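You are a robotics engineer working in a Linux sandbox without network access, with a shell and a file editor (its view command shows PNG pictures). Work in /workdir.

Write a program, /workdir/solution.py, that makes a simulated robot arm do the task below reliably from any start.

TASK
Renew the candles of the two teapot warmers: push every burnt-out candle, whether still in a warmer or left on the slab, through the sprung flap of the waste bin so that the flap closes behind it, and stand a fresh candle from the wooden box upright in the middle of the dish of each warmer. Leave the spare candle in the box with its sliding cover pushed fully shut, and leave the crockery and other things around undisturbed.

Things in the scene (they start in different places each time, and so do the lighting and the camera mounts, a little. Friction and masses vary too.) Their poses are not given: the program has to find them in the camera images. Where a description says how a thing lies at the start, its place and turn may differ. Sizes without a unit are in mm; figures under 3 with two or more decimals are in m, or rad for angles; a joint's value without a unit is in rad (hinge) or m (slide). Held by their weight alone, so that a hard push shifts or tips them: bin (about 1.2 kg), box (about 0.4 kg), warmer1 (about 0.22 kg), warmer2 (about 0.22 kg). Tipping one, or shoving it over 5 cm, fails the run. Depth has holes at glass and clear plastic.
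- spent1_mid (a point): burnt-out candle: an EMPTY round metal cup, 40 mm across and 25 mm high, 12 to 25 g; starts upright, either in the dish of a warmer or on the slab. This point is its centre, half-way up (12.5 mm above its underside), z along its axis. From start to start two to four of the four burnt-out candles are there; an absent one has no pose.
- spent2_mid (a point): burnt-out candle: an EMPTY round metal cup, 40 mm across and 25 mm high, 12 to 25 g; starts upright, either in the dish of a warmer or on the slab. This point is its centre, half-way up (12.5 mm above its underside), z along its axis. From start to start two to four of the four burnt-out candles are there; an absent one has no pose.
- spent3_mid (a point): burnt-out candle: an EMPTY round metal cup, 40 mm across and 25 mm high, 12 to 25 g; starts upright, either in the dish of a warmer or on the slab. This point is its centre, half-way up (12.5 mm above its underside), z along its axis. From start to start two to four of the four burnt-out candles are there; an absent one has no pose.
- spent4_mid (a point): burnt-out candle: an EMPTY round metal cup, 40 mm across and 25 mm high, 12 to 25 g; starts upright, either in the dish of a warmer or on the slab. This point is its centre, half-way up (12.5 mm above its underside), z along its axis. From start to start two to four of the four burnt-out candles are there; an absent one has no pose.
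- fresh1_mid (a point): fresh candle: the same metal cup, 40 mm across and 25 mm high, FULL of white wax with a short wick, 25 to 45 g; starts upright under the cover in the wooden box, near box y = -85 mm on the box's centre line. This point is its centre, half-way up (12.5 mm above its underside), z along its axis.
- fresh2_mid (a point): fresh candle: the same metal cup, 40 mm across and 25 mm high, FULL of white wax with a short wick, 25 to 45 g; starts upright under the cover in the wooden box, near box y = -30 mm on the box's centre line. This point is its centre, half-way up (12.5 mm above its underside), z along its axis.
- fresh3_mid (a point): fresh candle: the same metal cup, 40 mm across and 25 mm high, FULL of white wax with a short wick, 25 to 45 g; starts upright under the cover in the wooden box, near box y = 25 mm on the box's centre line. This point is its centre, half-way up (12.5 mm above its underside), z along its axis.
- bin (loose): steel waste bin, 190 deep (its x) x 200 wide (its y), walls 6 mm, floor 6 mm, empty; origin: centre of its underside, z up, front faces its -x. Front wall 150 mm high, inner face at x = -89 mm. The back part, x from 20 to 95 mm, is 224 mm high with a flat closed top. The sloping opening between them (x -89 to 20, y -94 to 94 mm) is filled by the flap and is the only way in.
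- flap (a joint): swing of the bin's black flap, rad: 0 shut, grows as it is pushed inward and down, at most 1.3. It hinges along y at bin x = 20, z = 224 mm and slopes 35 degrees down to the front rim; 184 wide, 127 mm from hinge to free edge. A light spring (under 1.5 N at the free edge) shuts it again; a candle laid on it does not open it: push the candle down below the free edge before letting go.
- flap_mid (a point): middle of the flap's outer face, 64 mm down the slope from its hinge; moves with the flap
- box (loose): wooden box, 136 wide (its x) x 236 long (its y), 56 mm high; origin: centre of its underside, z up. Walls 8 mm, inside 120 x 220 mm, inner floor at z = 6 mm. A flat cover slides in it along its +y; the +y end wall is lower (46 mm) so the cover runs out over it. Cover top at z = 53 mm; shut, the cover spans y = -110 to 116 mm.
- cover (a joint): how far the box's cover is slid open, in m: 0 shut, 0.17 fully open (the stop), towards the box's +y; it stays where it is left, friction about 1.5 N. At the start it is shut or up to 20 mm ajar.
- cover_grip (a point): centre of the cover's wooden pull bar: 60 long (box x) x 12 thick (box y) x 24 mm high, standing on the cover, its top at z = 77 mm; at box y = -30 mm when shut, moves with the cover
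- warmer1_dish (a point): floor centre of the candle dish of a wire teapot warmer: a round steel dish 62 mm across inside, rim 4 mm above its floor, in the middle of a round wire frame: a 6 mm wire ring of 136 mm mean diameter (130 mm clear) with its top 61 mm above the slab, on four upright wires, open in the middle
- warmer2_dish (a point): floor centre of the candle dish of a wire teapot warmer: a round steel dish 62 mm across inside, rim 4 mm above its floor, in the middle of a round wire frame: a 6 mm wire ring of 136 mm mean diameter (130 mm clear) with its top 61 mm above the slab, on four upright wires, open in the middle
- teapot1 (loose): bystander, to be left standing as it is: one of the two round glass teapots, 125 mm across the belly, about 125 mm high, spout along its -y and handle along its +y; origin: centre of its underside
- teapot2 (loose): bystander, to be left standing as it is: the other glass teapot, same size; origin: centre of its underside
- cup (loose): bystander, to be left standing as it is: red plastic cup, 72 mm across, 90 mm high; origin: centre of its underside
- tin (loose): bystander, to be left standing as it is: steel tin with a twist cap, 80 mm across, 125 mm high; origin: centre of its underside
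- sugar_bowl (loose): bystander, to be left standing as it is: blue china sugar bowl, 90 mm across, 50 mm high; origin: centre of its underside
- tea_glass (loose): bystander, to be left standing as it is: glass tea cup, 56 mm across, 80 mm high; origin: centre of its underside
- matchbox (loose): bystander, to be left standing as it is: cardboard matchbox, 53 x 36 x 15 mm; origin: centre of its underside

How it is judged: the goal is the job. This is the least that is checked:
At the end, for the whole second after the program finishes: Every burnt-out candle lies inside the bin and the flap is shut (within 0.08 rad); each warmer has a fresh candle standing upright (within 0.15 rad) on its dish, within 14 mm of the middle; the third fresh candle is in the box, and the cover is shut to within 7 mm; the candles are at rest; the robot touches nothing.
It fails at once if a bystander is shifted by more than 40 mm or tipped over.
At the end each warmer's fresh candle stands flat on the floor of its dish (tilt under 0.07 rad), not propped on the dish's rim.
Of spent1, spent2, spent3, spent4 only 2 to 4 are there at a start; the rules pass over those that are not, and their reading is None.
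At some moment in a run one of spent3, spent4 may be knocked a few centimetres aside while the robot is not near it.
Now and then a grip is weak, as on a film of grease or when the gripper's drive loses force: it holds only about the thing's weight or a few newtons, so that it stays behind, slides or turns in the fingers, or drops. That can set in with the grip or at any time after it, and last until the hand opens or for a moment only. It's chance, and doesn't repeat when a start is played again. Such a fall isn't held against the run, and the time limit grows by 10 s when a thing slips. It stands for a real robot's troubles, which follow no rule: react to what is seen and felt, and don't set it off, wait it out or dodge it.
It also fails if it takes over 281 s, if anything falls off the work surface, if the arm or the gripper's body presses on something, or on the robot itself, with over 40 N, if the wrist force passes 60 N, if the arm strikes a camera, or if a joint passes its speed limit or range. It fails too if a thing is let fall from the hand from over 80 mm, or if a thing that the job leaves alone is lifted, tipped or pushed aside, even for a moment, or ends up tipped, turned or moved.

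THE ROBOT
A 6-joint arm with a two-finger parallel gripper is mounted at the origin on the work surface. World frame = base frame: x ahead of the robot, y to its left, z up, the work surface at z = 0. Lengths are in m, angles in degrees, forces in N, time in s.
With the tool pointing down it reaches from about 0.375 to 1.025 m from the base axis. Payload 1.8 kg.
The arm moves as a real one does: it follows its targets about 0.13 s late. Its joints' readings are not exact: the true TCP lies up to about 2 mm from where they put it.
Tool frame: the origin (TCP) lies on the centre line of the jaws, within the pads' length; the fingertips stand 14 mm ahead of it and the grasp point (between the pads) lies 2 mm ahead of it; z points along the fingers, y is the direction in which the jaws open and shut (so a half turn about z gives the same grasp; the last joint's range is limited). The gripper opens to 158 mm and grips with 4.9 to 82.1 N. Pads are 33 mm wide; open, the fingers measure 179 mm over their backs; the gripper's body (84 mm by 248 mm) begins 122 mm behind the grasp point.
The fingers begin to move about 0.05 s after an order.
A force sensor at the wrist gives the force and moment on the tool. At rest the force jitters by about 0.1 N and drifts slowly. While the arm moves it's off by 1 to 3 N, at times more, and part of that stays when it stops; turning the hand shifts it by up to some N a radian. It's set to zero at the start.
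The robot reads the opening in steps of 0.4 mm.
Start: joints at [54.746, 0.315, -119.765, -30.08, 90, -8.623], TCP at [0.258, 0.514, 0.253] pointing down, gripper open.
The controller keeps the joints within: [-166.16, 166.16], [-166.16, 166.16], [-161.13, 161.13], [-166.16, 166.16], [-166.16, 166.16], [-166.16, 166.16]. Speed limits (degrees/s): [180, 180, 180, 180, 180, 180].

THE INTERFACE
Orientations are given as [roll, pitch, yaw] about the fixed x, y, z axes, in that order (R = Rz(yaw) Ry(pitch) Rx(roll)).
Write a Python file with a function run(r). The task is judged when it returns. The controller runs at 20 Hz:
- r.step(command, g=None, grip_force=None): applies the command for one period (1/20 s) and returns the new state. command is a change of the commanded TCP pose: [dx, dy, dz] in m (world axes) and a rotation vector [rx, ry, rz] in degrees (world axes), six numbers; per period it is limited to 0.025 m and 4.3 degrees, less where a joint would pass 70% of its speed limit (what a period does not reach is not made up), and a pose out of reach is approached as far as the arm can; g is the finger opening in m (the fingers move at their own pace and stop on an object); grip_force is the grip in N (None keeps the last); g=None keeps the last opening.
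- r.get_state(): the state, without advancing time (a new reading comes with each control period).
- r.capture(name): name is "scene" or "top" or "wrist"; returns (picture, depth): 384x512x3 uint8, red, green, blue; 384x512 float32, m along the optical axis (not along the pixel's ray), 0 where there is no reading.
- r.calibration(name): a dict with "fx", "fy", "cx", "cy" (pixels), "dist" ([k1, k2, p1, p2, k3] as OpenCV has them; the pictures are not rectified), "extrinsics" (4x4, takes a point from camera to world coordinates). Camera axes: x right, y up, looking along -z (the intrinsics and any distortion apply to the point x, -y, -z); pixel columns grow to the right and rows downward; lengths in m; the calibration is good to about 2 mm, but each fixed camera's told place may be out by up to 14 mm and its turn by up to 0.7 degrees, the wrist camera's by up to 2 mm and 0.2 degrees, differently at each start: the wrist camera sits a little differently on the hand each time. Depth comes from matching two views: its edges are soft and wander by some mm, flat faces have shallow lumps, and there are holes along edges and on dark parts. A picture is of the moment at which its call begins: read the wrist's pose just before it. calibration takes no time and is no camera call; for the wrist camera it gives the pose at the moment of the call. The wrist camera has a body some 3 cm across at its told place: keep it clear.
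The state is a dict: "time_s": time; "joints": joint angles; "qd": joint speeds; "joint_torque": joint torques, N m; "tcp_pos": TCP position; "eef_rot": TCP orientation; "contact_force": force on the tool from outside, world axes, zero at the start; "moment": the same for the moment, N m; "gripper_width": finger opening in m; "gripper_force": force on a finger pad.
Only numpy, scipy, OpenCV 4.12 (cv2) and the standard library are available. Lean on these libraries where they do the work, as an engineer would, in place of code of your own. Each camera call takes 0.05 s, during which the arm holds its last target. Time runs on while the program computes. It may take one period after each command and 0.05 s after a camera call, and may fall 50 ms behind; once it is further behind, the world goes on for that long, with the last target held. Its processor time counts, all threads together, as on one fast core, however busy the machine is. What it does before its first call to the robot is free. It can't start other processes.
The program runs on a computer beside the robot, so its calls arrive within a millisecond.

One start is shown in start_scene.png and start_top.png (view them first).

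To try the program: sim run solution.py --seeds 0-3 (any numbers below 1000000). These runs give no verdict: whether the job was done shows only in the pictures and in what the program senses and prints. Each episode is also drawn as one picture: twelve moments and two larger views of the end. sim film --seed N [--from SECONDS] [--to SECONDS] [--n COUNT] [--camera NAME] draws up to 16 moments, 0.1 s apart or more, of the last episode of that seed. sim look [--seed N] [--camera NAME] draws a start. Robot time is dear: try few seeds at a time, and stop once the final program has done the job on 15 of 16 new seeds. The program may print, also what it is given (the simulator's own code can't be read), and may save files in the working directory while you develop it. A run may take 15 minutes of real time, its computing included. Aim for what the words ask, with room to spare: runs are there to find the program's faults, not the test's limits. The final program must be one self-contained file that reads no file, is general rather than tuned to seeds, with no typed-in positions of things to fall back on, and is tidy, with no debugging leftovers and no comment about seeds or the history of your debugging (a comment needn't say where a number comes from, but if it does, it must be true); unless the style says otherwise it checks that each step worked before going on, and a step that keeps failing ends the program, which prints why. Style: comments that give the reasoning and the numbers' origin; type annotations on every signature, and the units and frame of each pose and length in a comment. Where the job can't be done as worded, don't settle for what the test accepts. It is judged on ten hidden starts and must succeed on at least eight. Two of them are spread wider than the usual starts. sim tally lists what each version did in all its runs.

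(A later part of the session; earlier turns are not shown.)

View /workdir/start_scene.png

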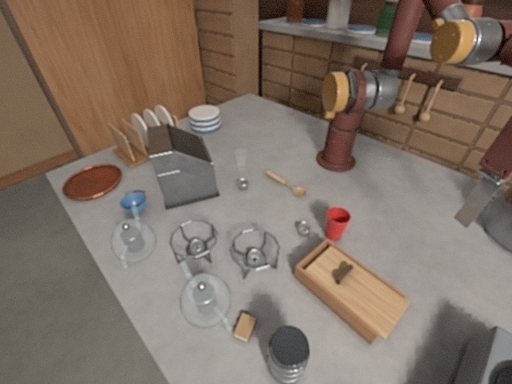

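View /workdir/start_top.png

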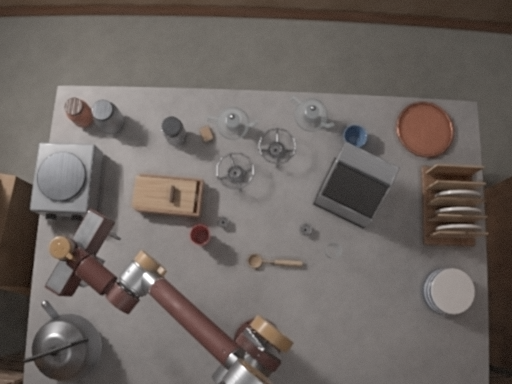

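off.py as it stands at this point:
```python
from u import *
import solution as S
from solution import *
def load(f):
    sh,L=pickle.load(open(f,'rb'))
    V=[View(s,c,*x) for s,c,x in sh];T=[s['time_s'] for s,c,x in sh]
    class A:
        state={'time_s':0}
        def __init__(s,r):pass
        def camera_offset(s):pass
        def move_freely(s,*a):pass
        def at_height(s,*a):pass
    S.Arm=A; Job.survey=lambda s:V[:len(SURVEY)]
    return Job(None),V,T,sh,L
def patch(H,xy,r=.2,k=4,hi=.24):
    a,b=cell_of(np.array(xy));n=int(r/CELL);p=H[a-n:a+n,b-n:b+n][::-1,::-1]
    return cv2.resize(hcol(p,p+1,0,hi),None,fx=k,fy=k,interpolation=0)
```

```bash
cd /workdir; cat > t4.py <<'E'
from off import *
for f in ['data/r_498402281831.pkl','data/r_445637363755.pkl','data/r_434237709918.pkl','data/r_486338297954.pkl']:
  J,V,T,sh,L=load(f);print(f)
  for v,t,(s,c,(im,dep)) in zip(V,T,sh):
    if t>80: break
    g=cv2.GaussianBlur(im.astype(np.float32).mean(2),(0,0),.7)
    cl=cv2.morphologyEx(g,cv2.MORPH_CLOSE,cv2.getStructuringElement(cv2.MORPH_ELLIPSE,(13,13)))
    d=g/cl
    P=cloud(dep,c)
    mn=(d==cv2.erode(d,np.ones((9,9))))&(d<.7)&(dep>0)&(P[...,2]<.02)&(P[...,2]>-.01)&~v.hand
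    o=[]
    for a,b in np.argwhere(mn):
        xy=P[a,b,:2];q=v.points[np.linalg.norm(v.points[:,:2]-xy,axis=1)<.024]
        sp=q[:,:2]-xy;r=np.linalg.norm(sp,axis=1)
        if (r<.011).sum()<10: continue
        core=np.median(q[r<.011,2]);w=r>.015
        k=((np.arctan2(sp[w,1],sp[w,0])+np.pi)/(2*np.pi)*12).astype(int)%12
        m=np.zeros(12);np.maximum.at(m,k,q[w,2]);m-=core
        if np.sort(m)[4]>.002: o.append('%s d%.2f core%.0f %s'%(xy.round(3),d[a,b],core*1000,(np.sort(m)*1000).round().astype(int)[[0,2,4,6,11]]))
    print(round(t,1),v.camera[:3,3].round(2),' | '.join(o))
E
python3 t4.py
```

```text
data/r_498402281831.pkl
2.0 [0.43 0.29 0.55] [0.42 0.65] d0.46 core14 [-12 -12  52  94  98] | [ 0.576 -0.084] d0.42 core6 [-4  1  3  4 18] | [ 0.555 -0.092] d0.25 core8 [11 12 15 17 18] | [0.318 0.279] d0.51 core7 [-1 -1  7 65 77] | [0.402 0.125] d0.21 core4 [ 4  8 10 11 12] | [ 0.561 -0.136] d0.55 core1 [ 1  2  3 12 56] | [ 0.586 -0.189] d0.65 core0 [ 1  1  2  7 55] | [ 0.589 -0.216] d0.50 core4 [-3  1  5  8 48] | [ 0.577 -0.232] d0.51 core3 [-3  5 11 12 44] | [ 0.38  -0.187] d0.58 core4 [-4 -4  8 13 17]
3.4 [0.6  0.34 0.54] [0.629 0.621] d0.50 core72 [-70 -70  35  39  40] | [0.594 0.62 ] d0.67 core67 [-67 -66  36  44  45] | [0.564 0.619] d0.66 core65 [-64 -63  38  45  58] | [0.548 0.622] d0.61 core71 [-70 -69  37  40  52] | [0.467 0.624] d0.61 core72 [-71 -71  35  38  39] | [ 0.597 -0.097] d0.65 core4 [-3 -1  4 13 53] | [ 0.555 -0.055] d0.63 core1 [ 0  8 10 20 45] | [ 0.577 -0.093] d0.53 core8 [-8 -3  3  7 16] | [ 0.537 -0.052] d0.64 core0 [ 2  7 13 22 51] | [ 0.569 -0.131] d0.69 core0 [ 1  2  3 17 55] | [ 0.616 -0.236] d0.54 core3 [-2 -1  3 11 44] | [ 0.558 -0.137] d0.69 core1 [ 0  2  5 15 57] | [ 0.574 -0.232] d0.54 core2 [ 0  1  6 14 43]
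4.8 [0.71 0.01 0.55] [ 0.632 -0.267] d0.69 core2 [-2  1  5  7 19] | [ 0.619 -0.234] d0.67 core6 [ 1  2  3  7 41] | [ 0.602 -0.316] d0.57 core1 [ 0  1  9 51 56] | [ 0.603 -0.33 ] d0.60 core6 [-5 -3  3  5 51] | [ 0.585 -0.109] d0.56 core2 [-2  1  3  8 17] | [ 0.579 -0.087] d0.54 core6 [ 0  1  2  3 14] | [ 0.577 -0.067] d0.57 core4 [-4 -4  3  5 16] | [ 0.557 -0.091] d0.23 core8 [-8  7  8 12 15] | [0.552 0.295] d0.48 core33 [-32 -32  21  21  23] | [0.551 0.344] d0.51 core31 [-29 -29  20  23  25] | [0.547 0.363] d0.53 core38 [-37 -37  15  15  18]
6.3 [ 0.62 -0.31  0.54] [ 0.558 -0.736] d0.70 core12 [-12   3   5  10  67] | [ 0.542 -0.709] d0.50 core13 [-13 -13   8  10 104] | [ 0.568 -0.643] d0.67 core12 [  1   1   3  13 128] | [ 0.544 -0.674] d0.50 core14 [  0   0  41 100 145] | [ 0.56  -0.598] d0.66 core6 [ -5  -4   5   7 132] | [ 0.524 -0.655] d0.24 core92 [-92 -92  30  44  66] | [ 0.525 -0.628] d0.42 core94 [-94 -74  15  33  62] | [ 0.525 -0.598] d0.62 core7 [ -6  -6   3   6 131] | [ 0.652 -0.266] d0.48 core2 [ 0  1  4  8 55] | [ 0.606 -0.324] d0.59 core4 [-1  0  3  5 52] | [ 0.44  -0.626] d0.48 core15 [-15  44 110 121 126] | [ 0.605 -0.302] d0.62 core3 [-2  0  3  4 12] | [ 0.595 -0.27 ] d0.28 core7 [5 6 6 7 9] | [ 0.595 -0.213] d0.62 core1 [ 1  2  5 52 54] | [ 0.547 -0.273] d0.53 core1 [ 0  1  4  8 56] | [ 0.595 -0.111] d0.39 core2 [-1  4  6 16 55] | [ 0.576 -0.119] d0.49 core3 [-3  2  4  7 20] | [ 0.565 -0.126] d0.49 core4 [-4  3  4  4 40] | [ 0.546 -0.132] d0.40 core4 [-1  3  4  6 50] | [ 0.559 -0.091] d0.38 core7 [ 6 11 13 14 17] | [ 0.535 -0.124] d0.30 core4 [-4  2  3  3 18]
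7.7 [ 0.44 -0.26  0.54] [ 0.652 -0.266] d0.51 core2 [ 0  1  5 50 57] | [ 0.619 -0.295] d0.65 core1 [ 1  2  2  5 22] | [ 0.596 -0.322] d0.55 core2 [ 0  1  5  7 57] | [ 0.595 -0.27 ] d0.29 core7 [ 6  9 13 13 16] | [ 0.562 -0.274] d0.32 core4 [-1  0  5 11 16] | [ 0.591 -0.224] d0.65 core1 [ 0  2  3  6 56] | [ 0.593 -0.21 ] d0.52 core2 [ 0  0  6  7 54] | [ 0.586 -0.112] d0.54 core2 [ 0  0  2  4 17] | [ 0.578 -0.122] d0.60 core1 [ 2  2  6  8 20] | [ 0.546 -0.13 ] d0.63 core4 [-4  3  3  8 19] | [ 0.561 -0.092] d0.33 core7 [ 7 11 12 13 16] | [ 0.536 -0.126] d0.49 core4 [ 2  3  4  8 19] | [ 0.528 -0.12 ] d0.49 core3 [ 0  3  4  8 19] | [ 0.574 -0.043] d0.58 core2 [ 0  1  5 46 55] | [ 0.514 -0.087] d0.41 core3 [-1  3  3  4 39] | [0.495 0.179] d0.67 core28 [-27 -26  26  26  29] | [0.468 0.178] d0.67 core30 [-29 -28  24  25  27] | [0.405 0.124] d0.45 core4 [ 8 12 13 15 17]
9.2 [0.47 0.01 0.54] [ 0.649 -0.265] d0.61 core2 [ 0  1  5 51 58] | [ 0.614 -0.303] d0.65 core-0 [ 2  4  7 16 60] | [ 0.602 -0.35 ] d0.63 core1 [ 0  8  9 14 57] | [ 0.601 -0.309] d0.56 core2 [-1 -1  4 19 57] | [ 0.593 -0.308] d0.51 core2 [-1 -1  2 18 57] | [ 0.589 -0.266] d0.18 core8 [ 9 14 16 16 18] | [ 0.572 -0.238] d0.53 core5 [ 0  2  3  4 20] | [ 0.567 -0.054] d0.67 core1 [ 0  0  3  8 53] | [ 0.555 -0.092] d0.27 core8 [ 5  9 11 12 14] | [ 0.548 -0.273] d0.62 core2 [-1  5  9 14 57] | [0.507 0.182] d0.68 core29 [-28 -27  20  26  29] | [0.403 0.124] d0.25 core4 [ 5  6  9 10 14] | [0.386 0.108] d0.56 core0 [ 1  2  2  4 14] | [ 0.383 -0.189] d0.27 core4 [ 6  9 11 13 16] | [0.318 0.274] d0.35 core37 [-37 -15   3  43  49]
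11.7 [ 0.43 -0.41  0.49] [ 0.761 -0.321] d0.68 core14 [-8 -2  8 35 36] | [ 0.754 -0.303] d0.67 core8 [-2  1 11 21 42] | [ 0.722 -0.332] d0.60 core0 [ 8 13 28 45 49] | [ 0.717 -0.325] d0.61 core0 [ 7 11 17 46 50] | [ 0.659 -0.266] d0.48 core3 [-2 -1  2 10 57] | [ 0.606 -0.302] d0.49 core4 [-1  1  4  6 20] | [ 0.594 -0.273] d0.34 core8 [ 9 12 15 16 17] | [ 0.579 -0.288] d0.48 core7 [ 1  2  4  6 17] | [ 0.554 -0.278] d0.39 core4 [ 2  4  7 20 56] | [ 0.595 -0.221] d0.65 core1 [ 0  1  5  6 58] | [ 0.572 -0.138] d0.69 core1 [ 0  8 12 20 56] | [ 0.587 -0.111] d0.44 core4 [-4  2  4  7 18] | [ 0.574 -0.048] d0.51 core1 [ 0  2 14 54 58] | [ 0.385 -0.19 ] d0.32 core4 [ 8 12 13 15 16] | [ 0.49 -0.08] d0.47 core1 [ 0  0  2  6 55]
14.1 [ 0.59 -0.27  0.35] [ 0.606 -0.326] d0.57 core4 [-2 -2  4  9 58] | [ 0.651 -0.265] d0.51 core1 [ 1  1  7 53 61] | [ 0.596 -0.316] d0.53 core1 [ 1  3  7 59 61] | [ 0.634 -0.267] d0.46 core3 [-1 -1  2  4 14] | [ 0.597 -0.267] d0.28 core8 [ 8  9  9 10 11] | [ 0.608 -0.238] d0.59 core4 [-3 -2  3  4 13] | [ 0.535 -0.302] d0.68 core1 [ 1  1  2 11 61] | [ 0.531 -0.29 ] d0.65 core1 [ 0  1  3  7 60] | [ 0.537 -0.273] d0.49 core4 [-2 -2  3  8 57] | [ 0.593 -0.201] d0.63 core5 [-3  1  2  4 56] | [ 0.596 -0.112] d0.28 core3 [-2  5  7 22 58] | [ 0.586 -0.108] d0.33 core4 [-4  2  4  7 20] | [ 0.574 -0.122] d0.43 core4 [ 2  4  5  6 21] | [ 0.589 -0.098] d0.63 core4 [-3  5  7  9 21] | [ 0.547 -0.129] d0.28 core5 [-3  3  5  6 20] | [ 0.537 -0.124] d0.25 core4 [-2  4  4 10 20] | [ 0.56  -0.091] d0.35 core7 [11 15 16 17 20]
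29.7 [ 0.43 -0.42  0.49] [ 0.753 -0.302] d0.68 core7 [-2 -1 11 20 42] | [ 0.722 -0.333] d0.61 core1 [ 6 13 23 44 48] | [ 0.717 -0.322] d0.57 core0 [ 7 12 15 45 49] | [ 0.664 -0.266] d0.55 core5 [-4  0  3  4 56] | [ 0.607 -0.302] d0.39 core3 [-2  2  3  5 13] | [ 0.597 -0.303] d0.40 core4 [-4  2  3  3 11] | [ 0.577 -0.294] d0.48 core4 [ 1  2  4  4 35] | [ 0.572 -0.288] d0.47 core4 [ 2  2  3  4 35] | [ 0.535 -0.275] d0.48 core5 [-3  3  8  9 52] | [ 0.579 -0.136] d0.69 core1 [ 1  6  8 17 57] | [ 0.596 -0.117] d0.45 core4 [-4  1  7 17 54] | [ 0.576 -0.124] d0.53 core6 [-4  1  3 12 44] | [ 0.562 -0.094] d0.29 core8 [11 13 15 16 18] | [ 0.572 -0.052] d0.58 core2 [-2 -1  6 18 56] | [ 0.51  -0.095] d0.37 core2 [ 2  3  5 10 56] | [ 0.49 -0.08] d0.48 core1 [-1  0  5 10 55]
32.2 [ 0.38 -0.19  0.35] [ 0.57  -0.288] d0.52 core4 [-2  2  3  6 14] | [ 0.551 -0.275] d0.39 core4 [ 3  4 10 18 57] | [ 0.576 -0.236] d0.35 core6 [ 0  1  3  6 44] | [ 0.587 -0.224] d0.60 core4 [-3  2  2  4 57] | [ 0.384 -0.19 ] d0.26 core3 [ 9  9 10 10 12] | [ 0.551 -0.129] d0.65 core3 [-2  3  5  9 22] | [ 0.534 -0.131] d0.37 core5 [-3  1  3  5 52] | [ 0.599 -0.114] d0.47 core1 [ 0  1  8 18 60] | [ 0.586 -0.111] d0.41 core3 [-2 -1  4  5 23] | [ 0.551 -0.113] d0.67 core6 [ 1  2  3  3 19] | [ 0.522 -0.114] d0.42 core5 [ 2  3  3  5 42] | [ 0.553 -0.094] d0.30 core8 [10 15 16 16 18] | [ 0.516 -0.087] d0.41 core5 [-4  3  4  5 19] | [ 0.561 -0.055] d0.69 core2 [-1  0  4  9 58] | [ 0.571 -0.049] d0.51 core1 [ 0  2  9 19 60]
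47.3 [ 0.43 -0.42  0.49] [ 0.406 -0.709] d0.21 core15 [-15   2   4   7  33] | [ 0.405 -0.671] d0.27 core16 [-16   3   8  11 124] | [ 0.756 -0.31 ] d0.66 core8 [-2  2  9 25 42] | [ 0.752 -0.301] d0.70 core8 [-2  1  8 19 40] | [ 0.722 -0.334] d0.60 core0 [ 1 12 16 39 48] | [ 0.717 -0.323] d0.55 core0 [ 6 10 20 47 49] | [ 0.653 -0.267] d0.54 core2 [-1  0  4 48 57] | [ 0.621 -0.295] d0.55 core1 [1 2 4 5 7] | [ 0.607 -0.302] d0.40 core3 [-1  3  3  4 10] | [ 0.594 -0.304] d0.36 core4 [-4  0  2  3 34] | [ 0.578 -0.294] d0.47 core4 [ 1  3  4  4 12] | [ 0.535 -0.275] d0.49 core5 [-3  5  7  8 53] | [ 0.579 -0.135] d0.67 core1 [ 1  9 10 11 55] | [ 0.596 -0.114] d0.44 core4 [-2  4  6 14 55] | [ 0.576 -0.125] d0.45 core5 [-3  5  8 14 46] | [ 0.559 -0.095] d0.29 core8 [ 9 13 15 16 17] | [ 0.572 -0.052] d0.57 core3 [-1  3 19 21 57] | [ 0.574 -0.034] d0.62 core9 [-8 -6 36 39 50]
50.1 [ 0.56 -0.09  0.35] [ 0.594 -0.237] d0.68 core4 [ 1  1  2  5 11] | [ 0.597 -0.23 ] d0.51 core4 [ 1  2  3  5 10] | [ 0.589 -0.231] d0.49 core4 [ 1  2  4  5 38] | [ 0.581 -0.241] d0.58 core4 [ 2  2  4  4 12] | [ 0.561 -0.262] d0.59 core4 [-2  2  2  3  8] | [ 0.566 -0.248] d0.67 core2 [ 0  4  4  5 14] | [ 0.543 -0.272] d0.64 core1 [ 0  3  7 58 62] | [ 0.591 -0.211] d0.64 core2 [ 6  9 14 56 60] | [ 0.548 -0.264] d0.59 core1 [ 0  6  7  8 61] | [ 0.611 -0.116] d0.56 core5 [-3 -3  3  9 57] | [ 0.596 -0.112] d0.47 core1 [ 0  1  6 18 61] | [ 0.537 -0.148] d0.54 core3 [-2 -1  4 10 58] | [ 0.546 -0.11 ] d0.59 core6 [ 1  2  2  5 14] | [ 0.555 -0.09 ] d0.29 core7 [ 7  9  9 10 12] | [ 0.574 -0.039] d0.37 core3 [-3 -2  4 34 58] | [ 0.543 -0.065] d0.53 core4 [-3 -3  2  3 13] | [ 0.506 -0.082] d0.38 core1 [ 0  1  6  7 60]
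64.4 [ 0.43 -0.42  0.49] [ 0.405 -0.672] d0.28 core15 [-15   6   9  11 125] | [ 0.756 -0.314] d0.65 core8 [-1  2  9 23 43] | [ 0.755 -0.303] d0.68 core9 [-3 -2 10 22 41] | [ 0.721 -0.332] d0.57 core0 [ 7 11 23 46 49] | [ 0.717 -0.322] d0.53 core0 [ 7 14 24 46 49] | [ 0.643 -0.268] d0.46 core1 [ 0  1  5  6 60] | [ 0.606 -0.302] d0.42 core4 [-2  2  2  3 13] | [ 0.596 -0.304] d0.38 core4 [-4  1  3  3  9] | [ 0.577 -0.294] d0.47 core4 [ 1  2  3  4 39] | [ 0.57  -0.285] d0.46 core4 [ 1  2  3  4 11] | [ 0.564 -0.274] d0.46 core5 [-3  1  3  3  9] | [ 0.535 -0.274] d0.48 core4 [-3  4  5  6 54] | [ 0.597 -0.115] d0.40 core4 [-1  0  4  7 55] | [ 0.582 -0.117] d0.40 core4 [ 0  1  2  4 10] | [ 0.566 -0.133] d0.63 core1 [ 1  6  8 12 55] | [ 0.574 -0.049] d0.53 core1 [ 0  1  4  6 58] | [ 0.49  -0.078] d0.47 core1 [ 0  0  3  8 57]
67.5 [0.4  0.12 0.35] [0.345 0.075] d0.68 core1 [ 0  0  5 12 19] | [0.338 0.078] d0.54 core3 [-1  2  3  4 16] | [0.338 0.092] d0.59 core5 [-3  1  3  8 12] | [0.321 0.082] d0.55 core5 [-4 -1  6  8 15]
69.6 [0.42 0.28 0.54] [ 0.569 -0.041] d0.60 core6 [-5  2  7 14 51] | [ 0.618 -0.137] d0.65 core1 [ 1 10 12 44 55] | [ 0.592 -0.103] d0.69 core2 [-1  1  3  5 58] | [0.334 0.253] d0.61 core4 [ 1  1  6  6 71] | [0.336 0.238] d0.41 core5 [ 1  2  4  6 79] | [ 0.587 -0.195] d0.57 core1 [ 0  1  6  7 14] | [ 0.501 -0.077] d0.67 core2 [ 4  7 15 46 55] | [0.351 0.101] d0.21 core4 [ 4  8 10 11 14] | [0.343 0.067] d0.50 core2 [-1  0  6  8 16]
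71.2 [0.6  0.34 0.54] [0.634 0.62 ] d0.53 core70 [-69 -68  34  41  41] | [0.582 0.619] d0.65 core67 [-66 -65  38  44  53] | [0.55  0.621] d0.59 core69 [-68 -67  38  42  55] | [0.513 0.622] d0.57 core70 [-68 -67  38  41  42] | [0.474 0.622] d0.64 core68 [-67 -66  37  42  44] | [ 0.555 -0.054] d0.60 core2 [-1  5  8  8 42] | [ 0.622 -0.246] d0.58 core3 [-2 -1  3  8 13] | [ 0.593 -0.22 ] d0.44 core2 [-1  5  7 13 54]
73.0 [0.71 0.01 0.55] [ 0.632 -0.267] d0.61 core2 [-2  1  4  5 11] | [ 0.6   -0.325] d0.60 core5 [-3 -3  3 25 52] | [ 0.587 -0.096] d0.60 core2 [2 3 4 5 9] | [ 0.585 -0.108] d0.48 core2 [-2  1  3  4 12] | [ 0.583 -0.082] d0.65 core3 [-3  2  2  3  8] | [ 0.579 -0.068] d0.55 core3 [-3 -3  3  4 41] | [ 0.559 -0.128] d0.53 core0 [1 1 2 5 7] | [0.556 0.248] d0.46 core30 [-30 -29  11  24  26] | [0.552 0.293] d0.50 core36 [-36 -36  17  17  21] | [0.549 0.357] d0.52 core35 [-34 -34  16  19  20] | [ 0.544 -0.271] d0.65 core1 [ 0  0  5 49 55]
74.5 [ 0.62 -0.31  0.54] [ 0.543 -0.7  ] d0.50 core12 [-12 -12   4  11 118] | [ 0.567 -0.641] d0.67 core12 [  1   2   3 121 127] | [ 0.545 -0.68 ] d0.49 core13 [-13   2   7  34 140] | [ 0.542 -0.659] d0.59 core25 [-12  -9 105 107 130] | [ 0.524 -0.63 ] d0.47 core89 [-69  17  24  48  67] | [ 0.489 -0.596] d0.64 core6 [-4 -1  7  7 32] | [ 0.464 -0.645] d0.31 core105 [-105 -105   20   29   45] | [ 0.648 -0.266] d0.51 core2 [ 0  2  5 53 56] | [ 0.44  -0.625] d0.46 core15 [-15  43 108 118 125] | [ 0.594 -0.211] d0.55 core1 [ 1  1  5  9 54] | [ 0.595 -0.112] d0.37 core3 [ 1  4  5  6 52] | [ 0.565 -0.126] d0.34 core4 [-3  1  2  3 38] | [ 0.54  -0.149] d0.60 core4 [-4 -1  2  3 50] | [ 0.574 -0.043] d0.48 core2 [ 0  1  3  4 52]
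75.9 [ 0.44 -0.26  0.54] [ 0.646 -0.266] d0.52 core1 [ 1  1  2  6 59] | [ 0.572 -0.292] d0.63 core1 [ 2  2  4  6 14] | [ 0.563 -0.273] d0.48 core4 [-1  1  3  3 12] | [ 0.59  -0.224] d0.60 core1 [ 0  1  5  6 54] | [ 0.575 -0.123] d0.47 core1 [ 1  4  5  7 10] | [ 0.574 -0.043] d0.54 core1 [ 0  1  5 48 56] | [ 0.508 -0.085] d0.42 core2 [ 1  4  5  7 55] | [0.531 0.182] d0.65 core28 [-27 -26  22  27  29] | [0.491 0.18 ] d0.66 core30 [-30 -29  23  23  27] | [0.466 0.178] d0.64 core29 [-28 -27  24  25  27] | [0.356 0.099] d0.35 core3 [ 8 11 14 15 17] | [0.343 0.086] d0.62 core5 [-3  3  7  8 16]
77.7 [0.47 0.01 0.54] [ 0.6   -0.325] d0.59 core4 [-3 -1  2 44 56] | [ 0.596 -0.112] d0.54 core1 [ 0  0  5  7 59] | [ 0.592 -0.213] d0.35 core1 [ 6 10 12 54 58] | [ 0.589 -0.227] d0.58 core5 [ 0  1  2  5 44] | [ 0.575 -0.233] d0.60 core6 [-1  0  3  6 40] | [ 0.573 -0.04 ] d0.40 core3 [-2  0  3  6 53] | [ 0.558 -0.274] d0.62 core3 [-2  2  4  5 14] | [ 0.501 -0.082] d0.57 core2 [ 0  2  5  7 56] | [0.354 0.1  ] d0.26 core3 [ 6  8 11 12 13] | [0.338 0.066] d0.65 core1 [ 0  1  5  8 12] | [0.314 0.272] d0.36 core41 [-41 -31  35  38  46]
79.3 [0.49 0.27 0.4 ] [ 0.568 -0.036] d0.64 core7 [-5 -5 10 37 54] | [ 0.565 -0.049] d0.69 core3 [-2 11 14 17 58] | [ 0.562 -0.059] d0.57 core4 [-2  5  7 10 43] | [ 0.547 -0.061] d0.48 core2 [-1  4  8 11 45] | [ 0.546 -0.059] d0.53 core2 [ 0  6  7 10 47] | [ 0.519 -0.069] d0.50 core0 [ 1  2  6  9 52] | [0.354 0.104] d0.25 core4 [-4 -4 14 16 17] | [0.347 0.067] d0.57 core0 [ 0  1  5 11 20]
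data/r_445637363755.pkl
2.0 [0.43 0.29 0.55] [0.559 0.106] d0.42 core6 [-2  2  5  7 51] | [0.335 0.449] d0.65 core1 [ 0  1  6 15 57] | [0.533 0.089] d0.68 core5 [-1  3  4  5 17] | [0.549 0.061] d0.22 core8 [ 8  9 14 14 17] | [0.428 0.232] d0.21 core47 [-37  -2   7   8   9] | [0.415 0.233] d0.20 core48 [-37  -9   5   6   7] | [0.403 0.234] d0.22 core47 [-38 -33   7   8  10] | [0.344 0.242] d0.15 core45 [-37   4  10  11  11] | [ 0.602 -0.22 ] d0.57 core1 [-1  1  5  6 17] | [ 0.555 -0.212] d0.48 core5 [-4  4  6 18 44] | [ 0.543 -0.232] d0.65 core3 [-2  6  8 14 23] | [ 0.532 -0.226] d0.52 core1 [ 1  1 10 11 55] | [ 0.544 -0.264] d0.60 core5 [-5 -3  2  7 17]
3.4 [0.6  0.34 0.54] [0.645 0.621] d0.65 core68 [-67 -67  34  42  44] | [0.62  0.623] d0.66 core69 [-68 -67  38  42  43] | [0.591 0.622] d0.60 core67 [-66 -65  36  44  54] | [0.58  0.623] d0.60 core68 [-66 -65  39  43  56] | [0.557 0.623] d0.67 core70 [-69 -68  35  41  54] | [0.543 0.624] d0.70 core70 [-68 -68  38  42  54] | [0.508 0.624] d0.59 core68 [-67 -66  38  43  44] | [0.479 0.624] d0.68 core73 [-71 -70  36  39  40] | [0.569 0.092] d0.66 core5 [ 1  3  7 14 41] | [0.556 0.098] d0.64 core6 [-6  1  3  6 19] | [0.537 0.089] d0.68 core5 [-5  1  3  6 19] | [0.548 0.066] d0.22 core9 [ 7 10 12 12 16] | [0.512 0.07 ] d0.53 core1 [-1  0  5 11 18] | [ 0.593 -0.223] d0.54 core4 [-3  1  5 14 40]
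< truncated lines 26-41 >
... core29 [-25 -22  25  25  28] | [0.462 0.2  ] d0.64 core36 [-36 -35  19  19  21] | [0.405 0.136] d0.41 core7 [ 5  8 10 12 13] | [0.291 0.014] d0.59 core0 [ 0  2  2  4 12]
9.2 [0.47 0.01 0.54] [ 0.674 -0.049] d0.31 core7 [ 9 13 14 15 18] | [ 0.661 -0.009] d0.68 core4 [-4 -1  2  3 15] | [ 0.648 -0.002] d0.69 core2 [-1  5  7 13 60] | [ 0.642 -0.026] d0.64 core2 [ 1  5  6  8 22] | [ 0.639 -0.063] d0.65 core5 [-3  2  6  6 19] | [ 0.635 -0.052] d0.68 core4 [ 2  3  3  5 20] | [ 0.627 -0.068] d0.67 core2 [-1  4  6  8 59] | [0.574 0.093] d0.69 core6 [-4 -1  3  9 52] | [0.533 0.02 ] d0.64 core2 [ 0  1  5  6 58] | [0.51  0.059] d0.26 core8 [ 4  6  7  7 10] | [0.483 0.122] d0.59 core4 [-3  0  4 14 52] | [0.483 0.043] d0.65 core4 [-1  1  2 10 15] | [0.478 0.195] d0.63 core32 [-30 -30  18  23  26] | [0.428 0.197] d0.63 core28 [-27 -25   2  28  30] | [ 0.41  -0.187] d0.33 core4 [ 7 11 12 13 16] | [0.402 0.139] d0.28 core4 [ 6  7  9 11 14] | [0.269 0.285] d0.45 core46 [-46 -23  17  37  42]
11.6 [ 0.43 -0.41  0.49] [ 0.424 -0.689] d0.66 core12 [  1   1   2  12 153] | [ 0.717 -0.31 ] d0.58 core3 [-2  5 13 29 45] | [ 0.721 -0.296] d0.70 core9 [-2  0 10 21 38] | [ 0.692 -0.094] d0.60 core3 [-2 10 13 23 56] | [ 0.675 -0.076] d0.50 core6 [-5  7 10 15 21] | [ 0.658 -0.072] d0.55 core3 [-2 -1 13 18 24] | [ 0.676 -0.048] d0.48 core11 [-3  1  8 12 16] | [ 0.644 -0.061] d0.50 core3 [-1  5 12 18 47] | [ 0.635 -0.063] d0.51 core2 [ 0 10 14 19 57] | [ 0.413 -0.185] d0.29 core4 [ 6 10 13 14 16] | [0.535 0.023] d0.61 core1 [ 0 11 26 50 57] | [0.528 0.033] d0.55 core4 [-3  4  5 18 48] | [0.531 0.037] d0.62 core5 [-3  1  7 16 45] | [0.554 0.082] d0.57 core3 [-2  2  4  5 20] | [0.513 0.064] d0.62 core9 [ 9 12 15 16 18] | [0.489 0.044] d0.53 core3 [-2 -1 11 17 31] | [0.493 0.083] d0.62 core6 [-5  2  4  6 20]
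13.8 [ 0.41 -0.18  0.39] [ 0.689 -0.102] d0.64 core1 [-1  1  2  4 57] | [ 0.689 -0.077] d0.64 core4 [-2  3  9 12 22] | [ 0.674 -0.089] d0.38 core3 [ 0  6 11 15 55] | [ 0.673 -0.048] d0.17 core8 [14 17 18 18 20] | [ 0.642 -0.066] d0.56 core1 [ 1 15 16 20 51] | [ 0.621 -0.069] d0.63 core1 [ 8 10 48 60 61] | [ 0.662 -0.008] d0.70 core3 [-1  0  2  5 22] | [ 0.654 -0.012] d0.62 core3 [-1  3  5  9 20] | [ 0.659 -0.002] d0.69 core1 [ 0  1  4  6 22] | [0.647 0.003] d0.60 core4 [-2  1  4  8 58] | [ 0.412 -0.187] d0.29 core4 [ 5  7  8  8 10] | [0.535 0.019] d0.61 core2 [ 0  7 18 54 60] | [0.536 0.036] d0.57 core6 [ 0  4 11 13 19] | [0.56  0.085] d0.60 core1 [ 0  1  3  7 61] | [0.525 0.042] d0.60 core7 [ 0  3  5  7 19] | [0.475 0.041] d0.56 core1 [ 2 10 25 52 60] | [0.479 0.055] d0.58 core5 [-3  2  6 15 46] | [0.485 0.119] d0.67 core6 [-4  0  5  8 55] | [0.404 0.137] d0.29 core6 [-6 -2 13 15 17]
data/r_486338297954.pkl
2.0 [0.43 0.29 0.55] [0.444 0.624] d0.66 core74 [-73 -72  32  35  38] | [0.421 0.648] d0.68 core4 [ -3  -3  63 105 107] | [ 0.55  -0.039] d0.59 core4 [-3  6  9 21 51] | [ 0.554 -0.076] d0.32 core9 [ 9 13 13 14 18] | [ 0.516 -0.09 ] d0.67 core2 [ 0  2  5  6 19] | [ 0.432 -0.055] d0.31 core4 [ 8 11 13 14 16] | [ 0.422 -0.097] d0.67 core-0 [ 2  2  3  3 18]
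3.4 [0.6  0.34 0.54] [0.628 0.621] d0.60 core70 [-68 -67  36  42  43] | [0.588 0.621] d0.57 core69 [-67 -66  34  43  54] | [0.546 0.623] d0.69 core70 [-69 -68  35  41  53] | [0.505 0.623] d0.65 core68 [-67 -66  36  43  43] | [0.463 0.622] d0.63 core71 [-70 -70  23  39  41] | [ 0.667 -0.181] d0.55 core0 [ 0  6 10 11 56] | [ 0.557 -0.077] d0.47 core8 [11 11 13 16 17] | [ 0.615 -0.205] d0.59 core1 [ 1  2  6  8 19] | [ 0.593 -0.204] d0.68 core2 [-2  0  9 14 52] | [ 0.534 -0.115] d0.66 core1 [ 0  1  2  5 21]
4.8 [0.71 0.01 0.55] [ 0.663 -0.166] d0.59 core3 [-2  0  3  9 54] | [ 0.662 -0.187] d0.47 core4 [-4  1  2  3 40] | [ 0.611 -0.219] d0.70 core3 [-1 -1  2  3  5] | [ 0.589 -0.087] d0.62 core4 [-3  0  3  6 18] | [0.582 0.248] d0.59 core31 [-30 -29  12  23  26]
6.3 [ 0.62 -0.31  0.54] [ 0.544 -0.686] d0.65 core15 [-15  -1  36  95 131] | [ 0.524 -0.655] d0.43 core93 [-93 -36  31  43  67] | [ 0.54  -0.598] d0.70 core4 [ -3  -1   3   9 135] | [ 0.463 -0.642] d0.52 core100 [-100   30   32   38   53] | [ 0.663 -0.258] d0.51 core1 [ 0  3  5  6 11] | [ 0.464 -0.629] d0.61 core87 [-74  -7  36  49  65] | [ 0.447 -0.62 ] d0.68 core22 [-22  -3  10  89 119] | [ 0.601 -0.218] d0.57 core1 [ 0  2  6  6 56] | [ 0.605 -0.091] d0.49 core4 [-1  2  3  4 54] | [ 0.561 -0.12 ] d0.45 core4 [ 0  1  3  5 45] | [ 0.56  -0.078] d0.44 core8 [ 9 11 12 14 16] | [ 0.537 -0.116] d0.45 core3 [ 0  3  4  4 13] | [ 0.559 -0.036] d0.62 core3 [-2 -1  8 18 54]
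7.7 [ 0.44 -0.26  0.54] [ 0.404 -0.687] d0.43 core17 [-17   4   6   9  95] | [ 0.417 -0.658] d0.44 core14 [-14   7  11  30 129] | [ 0.407 -0.664] d0.51 core13 [-13  11  13  78 123] | [ 0.65  -0.261] d0.52 core2 [ 1  3  4  5 10] | [ 0.638 -0.258] d0.53 core4 [-2  2  3  3 14] | [ 0.619 -0.243] d0.53 core2 [-2  5  5  6 15] | [ 0.572 -0.117] d0.60 core1 [ 0  5  6  9 20] | [ 0.558 -0.121] d0.55 core3 [ 0  3  6  7 18] | [ 0.548 -0.121] d0.54 core4 [-2  2  3  5 40] | [ 0.56 -0.08] d0.39 core8 [ 8 11 12 14 17] | [ 0.531 -0.112] d0.50 core3 [-3  2  3  5 39] | [ 0.518 -0.09 ] d0.40 core3 [-1  2  3  3 18] | [ 0.553 -0.019] d0.63 core5 [-3 -1  3  9 51] | [ 0.505 -0.089] d0.39 core4 [-3  2  3  9 53] | [ 0.436 -0.058] d0.42 core4 [ 8 10 12 13 14]
9.6 [0.47 0.01 0.54] [ 0.641 -0.188] d0.61 core5 [-2  1  2  3 13] | [ 0.636 -0.3  ] d0.53 core7 [ 0  1  3  4 51] | [ 0.607 -0.09 ] d0.57 core2 [ 0  1  2 46 56] | [ 0.593 -0.217] d0.66 core4 [-3  3  9 12 56] | [ 0.56  -0.078] d0.34 core8 [ 5  7 10 11 14] | [ 0.516 -0.086] d0.55 core4 [-2 -2  3  3 13] | [ 0.503 -0.088] d0.58 core1 [ 1  1  5 15 57] | [ 0.435 -0.058] d0.35 core3 [ 5  6  9 10 12] | [0.288 0.252] d0.69 core50 [-50 -38  27  29  37]
11.8 [ 0.46 -0.38  0.49] [ 0.762 -0.365] d0.68 core8 [-1  3  6 20 33] | [ 0.773 -0.35 ] d0.69 core8 [-1  1 11 21 42] | [ 0.405 -0.659] d0.48 core31 [-31 -12  13  53 109] | [ 0.731 -0.364] d0.64 core1 [ 7 15 29 44 48] | [ 0.385 -0.601] d0.66 core8 [ -6  -3   4   6 133] | [ 0.636 -0.292] d0.66 core3 [-3  0  6 10 55] | [ 0.698 -0.237] d0.57 core1 [ 1  1  6  7 60] | [ 0.658 -0.259] d0.48 core2 [ 1  4  5  7 11] | [ 0.577 -0.114] d0.56 core5 [-3  1  5 10 38] | [ 0.592 -0.092] d0.44 core3 [-1  2  3  5 20] | [ 0.546 -0.133] d0.55 core1 [ 4 11 13 48 58] | [ 0.534 -0.127] d0.64 core0 [ 8 10 15 47 57] | [ 0.562 -0.082] d0.39 core9 [ 9 13 13 15 16] | [ 0.525 -0.103] d0.41 core5 [-3  2  3  5 19] | [ 0.505 -0.023] d0.70 core0 [ 1  4  7 11 57] | [ 0.436 -0.06 ] d0.39 core4 [-4 -4  5 12 16]
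14.3 [ 0.65 -0.22  0.35] [ 0.707 -0.238] d0.54 core4 [-2 -2  4 16 58] | [ 0.691 -0.235] d0.52 core1 [ 0  1  5  6 60] | [ 0.648 -0.26 ] d0.38 core2 [0 1 3 4 7] | [ 0.662 -0.187] d0.50 core2 [-1  0  2  3  5] | [ 0.613 -0.221] d0.49 core3 [-2 -1  2  3  5] | [ 0.664 -0.173] d0.61 core1 [ 1  1  6  7 60] | [ 0.587 -0.215] d0.60 core4 [-3 -2  3  9 57] | [ 0.605 -0.094] d0.53 core2 [ 0  6  8 12 60] | [ 0.583 -0.101] d0.57 core4 [-4 -4  4  7 21] | [ 0.589 -0.089] d0.43 core4 [-3  3  5  9 21]
15.5 [ 0.56 -0.08  0.35] [ 0.659 -0.178] d0.60 core2 [-2  3  6 11 59] | [ 0.631 -0.2  ] d0.56 core4 [-1  1  2  4  6] | [ 0.619 -0.207] d0.68 core3 [ 2  3  3  6 15] | [ 0.614 -0.09 ] d0.55 core5 [-3 -3  5  6 57] | [ 0.555 -0.135] d0.68 core1 [ 1  2  7 59 62] | [ 0.602 -0.09 ] d0.50 core1 [ 0  2  7  8 62] | [ 0.543 -0.096] d0.64 core5 [ 2  2  3  3 11] | [ 0.561 -0.078] d0.40 core7 [ 9  9 10 10 11] | [ 0.501 -0.087] d0.43 core1 [ 1  1  7 59 60] | [ 0.556 -0.021] d0.62 core5 [-3 -1  8  8 56] | [ 0.449 -0.072] d0.64 core1 [ 1  1  4 10 19] | [ 0.433 -0.059] d0.37 core4 [ 9 13 15 17 18]
30.4 [ 0.46 -0.38  0.49] [ 0.764 -0.369] d0.67 core10 [-3  0  8 19 35] | [ 0.73  -0.362] d0.57 core1 [ 1 12 16 41 48] | [ 0.716 -0.239] d0.57 core8 [-6 -2  3  4 51] | [ 0.702 -0.239] d0.49 core1 [ 0  1  5 53 59] | [ 0.637 -0.292] d0.65 core4 [-4 -2  3  5 54] | [ 0.657 -0.26 ] d0.48 core1 [-1  3  5  5 12] | [ 0.64  -0.257] d0.37 core5 [-1  1  2  7 11] | [ 0.615 -0.222] d0.42 core4 [0 1 3 3 7] | [ 0.587 -0.214] d0.50 core4 [-3 -2  3  7 54] | [ 0.616 -0.093] d0.42 core5 [-3  0  9 18 52] | [ 0.592 -0.09 ] d0.41 core2 [-1  1  3  3  5]
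33.0 [ 0.43 -0.06  0.35] [ 0.538 -0.118] d0.48 core1 [0 1 4 5 7] | [ 0.519 -0.089] d0.39 core4 [-2  2  2  4 12] | [ 0.52  -0.077] d0.65 core4 [-2  2  2  4 14] | [ 0.504 -0.088] d0.51 core1 [ 2  6  7 17 61] | [ 0.432 -0.056] d0.39 core4 [ 8  9  9  9 11]
47.2 [ 0.46 -0.38  0.49] [ 0.764 -0.365] d0.66 core7 [-1  1  9 17 31] | [ 0.731 -0.364] d0.63 core1 [ 1 10 15 36 48] | [ 0.381 -0.601] d0.69 core5 [ -4  -2   6   9 135] | [ 0.703 -0.239] d0.50 core1 [ 0  1  5  7 59] | [ 0.636 -0.293] d0.68 core2 [-1  4  5 10 56] | [ 0.658 -0.259] d0.49 core2 [-2  1  4  6 15] | [ 0.64  -0.258] d0.37 core5 [-3  1  2  3 14] | [ 0.622 -0.244] d0.50 core5 [ 0  1  3  4 13] | [ 0.614 -0.222] d0.42 core4 [-2  2  2  5 14] | [ 0.587 -0.214] d0.53 core6 [-5 -4  6  9 53] | [ 0.598 -0.091] d0.41 core2 [ 0  1  3  4 56]
48.6 [ 0.44 -0.26  0.54] [ 0.404 -0.683] d0.42 core16 [-16   6   9  12  95] | [ 0.404 -0.66 ] d0.49 core14 [  9  13  15  17 125] | [ 0.649 -0.261] d0.52 core3 [-1 -1  3  3 11] | [ 0.638 -0.259] d0.52 core3 [-2  2  3  3 14] | [ 0.619 -0.241] d0.53 core2 [ 3  4  5  7 13] | [ 0.558 -0.122] d0.41 core3 [ 0  2  4  5 15] | [ 0.506 -0.089] d0.38 core3 [-1  3  5 10 54]
50.5 [0.47 0.01 0.54] [ 0.657 -0.169] d0.66 core2 [ 1  5 10 17 56] | [ 0.62  -0.195] d0.52 core5 [ 1  2  4 12 50] | [ 0.618 -0.24 ] d0.64 core1 [ 0  4  5  6 12] | [ 0.604 -0.091] d0.54 core2 [ 0  1  2  6 57] | [ 0.592 -0.216] d0.63 core6 [-5 -1  6  7 53] | [ 0.572 -0.117] d0.57 core1 [1 2 2 3 7] | [ 0.555 -0.045] d0.62 core3 [-2 -1  4  4 10] | [ 0.516 -0.086] d0.57 core3 [-2 -1  2  3  8] | [ 0.503 -0.088] d0.57 core1 [ 0  4  6 10 56]
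51.9 [0.43 0.28 0.54] [ 0.61  -0.092] d0.67 core1 [ 0  2  4 10 58] | [ 0.566 -0.051] d0.67 core5 [ 0  1  2  5 42] | [ 0.549 -0.036] d0.57 core4 [ 6  7 11 42 54] | [ 0.636 -0.19 ] d0.60 core2 [-2 -2  3  5  8] | [0.296 0.264] d0.68 core11 [-5 -4 22 46 73] | [0.286 0.237] d0.60 core37 [-31 -31  25  43  48]
53.5 [0.6  0.34 0.54] [0.624 0.621] d0.48 core69 [-68 -67  36  42  44] | [0.593 0.621] d0.60 core68 [-66 -65  37  43  50] | [0.547 0.622] d0.60 core70 [-69 -68  37  41  53] | [0.51  0.623] d0.67 core70 [-69 -68  37  41  42] | [0.484 0.624] d0.66 core70 [-69 -68  38  41  42] | [0.457 0.623] d0.59 core68 [-67 -66  37  43  45] | [ 0.668 -0.185] d0.56 core0 [ 0  4  8 14 56] | [ 0.657 -0.184] d0.53 core5 [-5 -3  5 10 48] | [ 0.585 -0.06 ] d0.67 core1 [ 0  5  6 11 53] | [ 0.642 -0.198] d0.53 core5 [-5 -4  2  5 11] | [ 0.623 -0.194] d0.59 core1 [ 0  1  9 12 52]
55.2 [0.71 0.01 0.55] [ 0.704 -0.235] d0.70 core3 [-2  3  5 10 53] | [0.679 0.196] d0.65 core0 [ 1  1  2 13 17] | [ 0.66  -0.187] d0.51 core4 [ 0  2  3  4 42] | [ 0.647 -0.26 ] d0.60 core2 [-1  0  3  4  6] | [ 0.596 -0.216] d0.69 core1 [-1  1  6  8 55] | [ 0.591 -0.088] d0.54 core4 [-4  2  2  3 31] | [0.58  0.259] d0.56 core36 [-35 -35  17  18  22] | [0.577 0.221] d0.59 core34 [-33 -32  20  21  23] | [0.57  0.147] d0.63 core38 [-37 -36  12  16  19] | [ 0.569 -0.116] d0.61 core0 [1 2 3 5 8] | [ 0.552 -0.152] d0.69 core6 [-5 -2  3  4 49]
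56.9 [ 0.62 -0.31  0.54] [ 0.544 -0.681] d0.68 core13 [-13   3  14  96 141] | [ 0.571 -0.6  ] d0.67 core7 [ -6  -5   3   6 132] | [ 0.463 -0.645] d0.51 core107 [-107 -107   18   29   44] | [ 0.651 -0.26 ] d0.51 core3 [-1  1  3  4  7] | [ 0.473 -0.595] d0.70 core10 [-10 -10   4   5 129] | [ 0.638 -0.256] d0.52 core4 [-2 -1  2  3  5] | [ 0.601 -0.218] d0.53 core1 [ 0  2  5  7 54] | [ 0.592 -0.09 ] d0.38 core2 [-1  4  5  6 10] | [ 0.561 -0.12 ] d0.35 core5 [-4  1  2  5 47] | [ 0.547 -0.119] d0.38 core4 [-1  2  3  3 10] | [ 0.516 -0.087] d0.49 core1 [0 1 2 4 7] | [ 0.497 -0.085] d0.46 core3 [-1 -1  3  5 50]
59.9 [0.5  0.14 0.4 ] [ 0.607 -0.091] d0.59 core2 [-1  0  5 51 60] | [ 0.575 -0.114] d0.69 core1 [ 0  1  2  5 61] | [ 0.551 -0.138] d0.68 core4 [-2 -1  3 52 57] | [ 0.548 -0.178] d0.63 core1 [ 1  7 10 10 55] | [ 0.554 -0.032] d0.59 core2 [ 6  8  9 57 60] | [ 0.551 -0.019] d0.66 core8 [-6 -6  2  5 53] | [ 0.548 -0.041] d0.49 core3 [ 3  4  6  8 58] | [ 0.516 -0.086] d0.60 core3 [-1  0  2  3 14] | [ 0.502 -0.087] d0.58 core1 [ 1  2  7 17 59]
69.8 [0.5  0.14 0.4 ] [ 0.635 -0.191] d0.60 core2 [-2  2  4 10 47] | [ 0.609 -0.092] d0.58 core2 [-2  0  5 10 59] | [ 0.551 -0.143] d0.67 core6 [-4 -4  2 45 55] | [ 0.548 -0.177] d0.66 core0 [ 1  2  8 10 54] | [ 0.554 -0.032] d0.59 core2 [ 6  7  9 56 59] | [0.563 0.227] d0.62 core52 [-44 -42   2   2   5] | [0.557 0.227] d0.63 core52 [-45   2   3   3   5] | [ 0.5   -0.086] d0.65 core1 [ 1  5  7 50 59] | [0.519 0.157] d0.60 core7 [ 1  1  2 16 23] | [0.516 0.123] d0.53 core7 [ 1  1  3 22 24] | [0.502 0.108] d0.45 core8 [-1  1 15 21 24] | [0.506 0.175] d0.41 core8 [-1  0 12 21 23] | [0.504 0.165] d0.42 core7 [ 0  1 22 22 23] | [0.5   0.118] d0.43 core8 [ 0  7 20 21 23] | [0.508 0.229] d0.39 core52 [-23 -22   2   3   4] | [0.506 0.224] d0.35 core24 [-14   5   6  30  31] | [0.488 0.102] d0.65 core9 [-1  0 13 20 24]
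71.5 [ 0.55 -0.08  0.35] [ 0.663 -0.19 ] d0.61 core2 [-1  3  4  6 18] | [ 0.653 -0.188] d0.64 core4 [-2  2  3  5 17] | [ 0.647 -0.193] d0.69 core4 [ 1  2  3  5 17] | [ 0.647 -0.263] d0.56 core2 [-1  0  3  4 60] | [ 0.636 -0.3  ] d0.64 core1 [ 1 11 11 13 60] | [ 0.634 -0.191] d0.65 core4 [ 2  3  5  6 10] | [ 0.632 -0.199] d0.66 core4 [1 2 3 5 9] | [ 0.623 -0.105] d0.67 core0 [ 1  2  3 14 61] | [ 0.618 -0.21 ] d0.70 core4 [ 1  3  3  4 14] | [ 0.618 -0.237] d0.53 core2 [0 1 3 4 6] | [ 0.614 -0.09 ] d0.50 core4 [-2 -2  5  8 58] | [ 0.615 -0.222] d0.54 core4 [-2  2  3  4 14] | [ 0.607 -0.219] d0.57 core1 [ 0  5  6  8 59] | [ 0.605 -0.209] d0.67 core3 [ 1  5  6 10 59] | [ 0.557 -0.03 ] d0.69 core1 [ 0  1  6 57 61] | [ 0.541 -0.015] d0.67 core1 [ 1  2  7  7 61] | [0.522 0.16 ] d0.59 core7 [ 1  1  5 23 24] | [0.517 0.116] d0.58 core7 [ 1  1 19 23 24] | [0.508 0.121] d0.62 core18 [-11  -4  11  12  15] | [ 0.505 -0.085] d0.53 core1 [ 0  1  6  6 60] | [0.496 0.121] d0.63 core19 [-11  -5  10  11  14] | [ 0.492 -0.084] d0.53 core3 [-3 -1  3  7 59] | [0.485 0.119] d0.66 core7 [ 0  1 16 20 25]
73.3 [0.5  0.14 0.4 ] [ 0.635 -0.189] d0.61 core1 [ 1  4  8 13 52] | [ 0.599 -0.209] d0.66 core1 [-1 -1  3  4 16] | [ 0.548 -0.177] d0.65 core1 [ 1  9 10 10 54] | [ 0.554 -0.032] d0.58 core2 [ 6  7 11 55 59] | [ 0.548 -0.044] d0.45 core5 [ 0  2  4  6 49] | [ 0.534 -0.117] d0.64 core1 [1 1 3 5 7] | [0.557 0.227] d0.67 core52 [-44   3   3   3   6] | [ 0.515 -0.087] d0.65 core3 [-2  1  2  5 12] | [ 0.501 -0.086] d0.60 core1 [ 0  3  7 11 60] | [0.519 0.157] d0.61 core7 [ 0  1  4 19 24] | [0.504 0.108] d0.50 core7 [ 0  1 19 22 24] | [0.507 0.176] d0.44 core12 [-4 -3 16 18 19] | [0.502 0.118] d0.42 core7 [ 0  5 18 22 24] | [0.509 0.223] d0.31 core27 [-20   2   3  27  28] | [0.502 0.166] d0.42 core7 [ 0  1 12 23 24] | [0.485 0.101] d0.62 core7 [ 0  0  2 16 25]
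```

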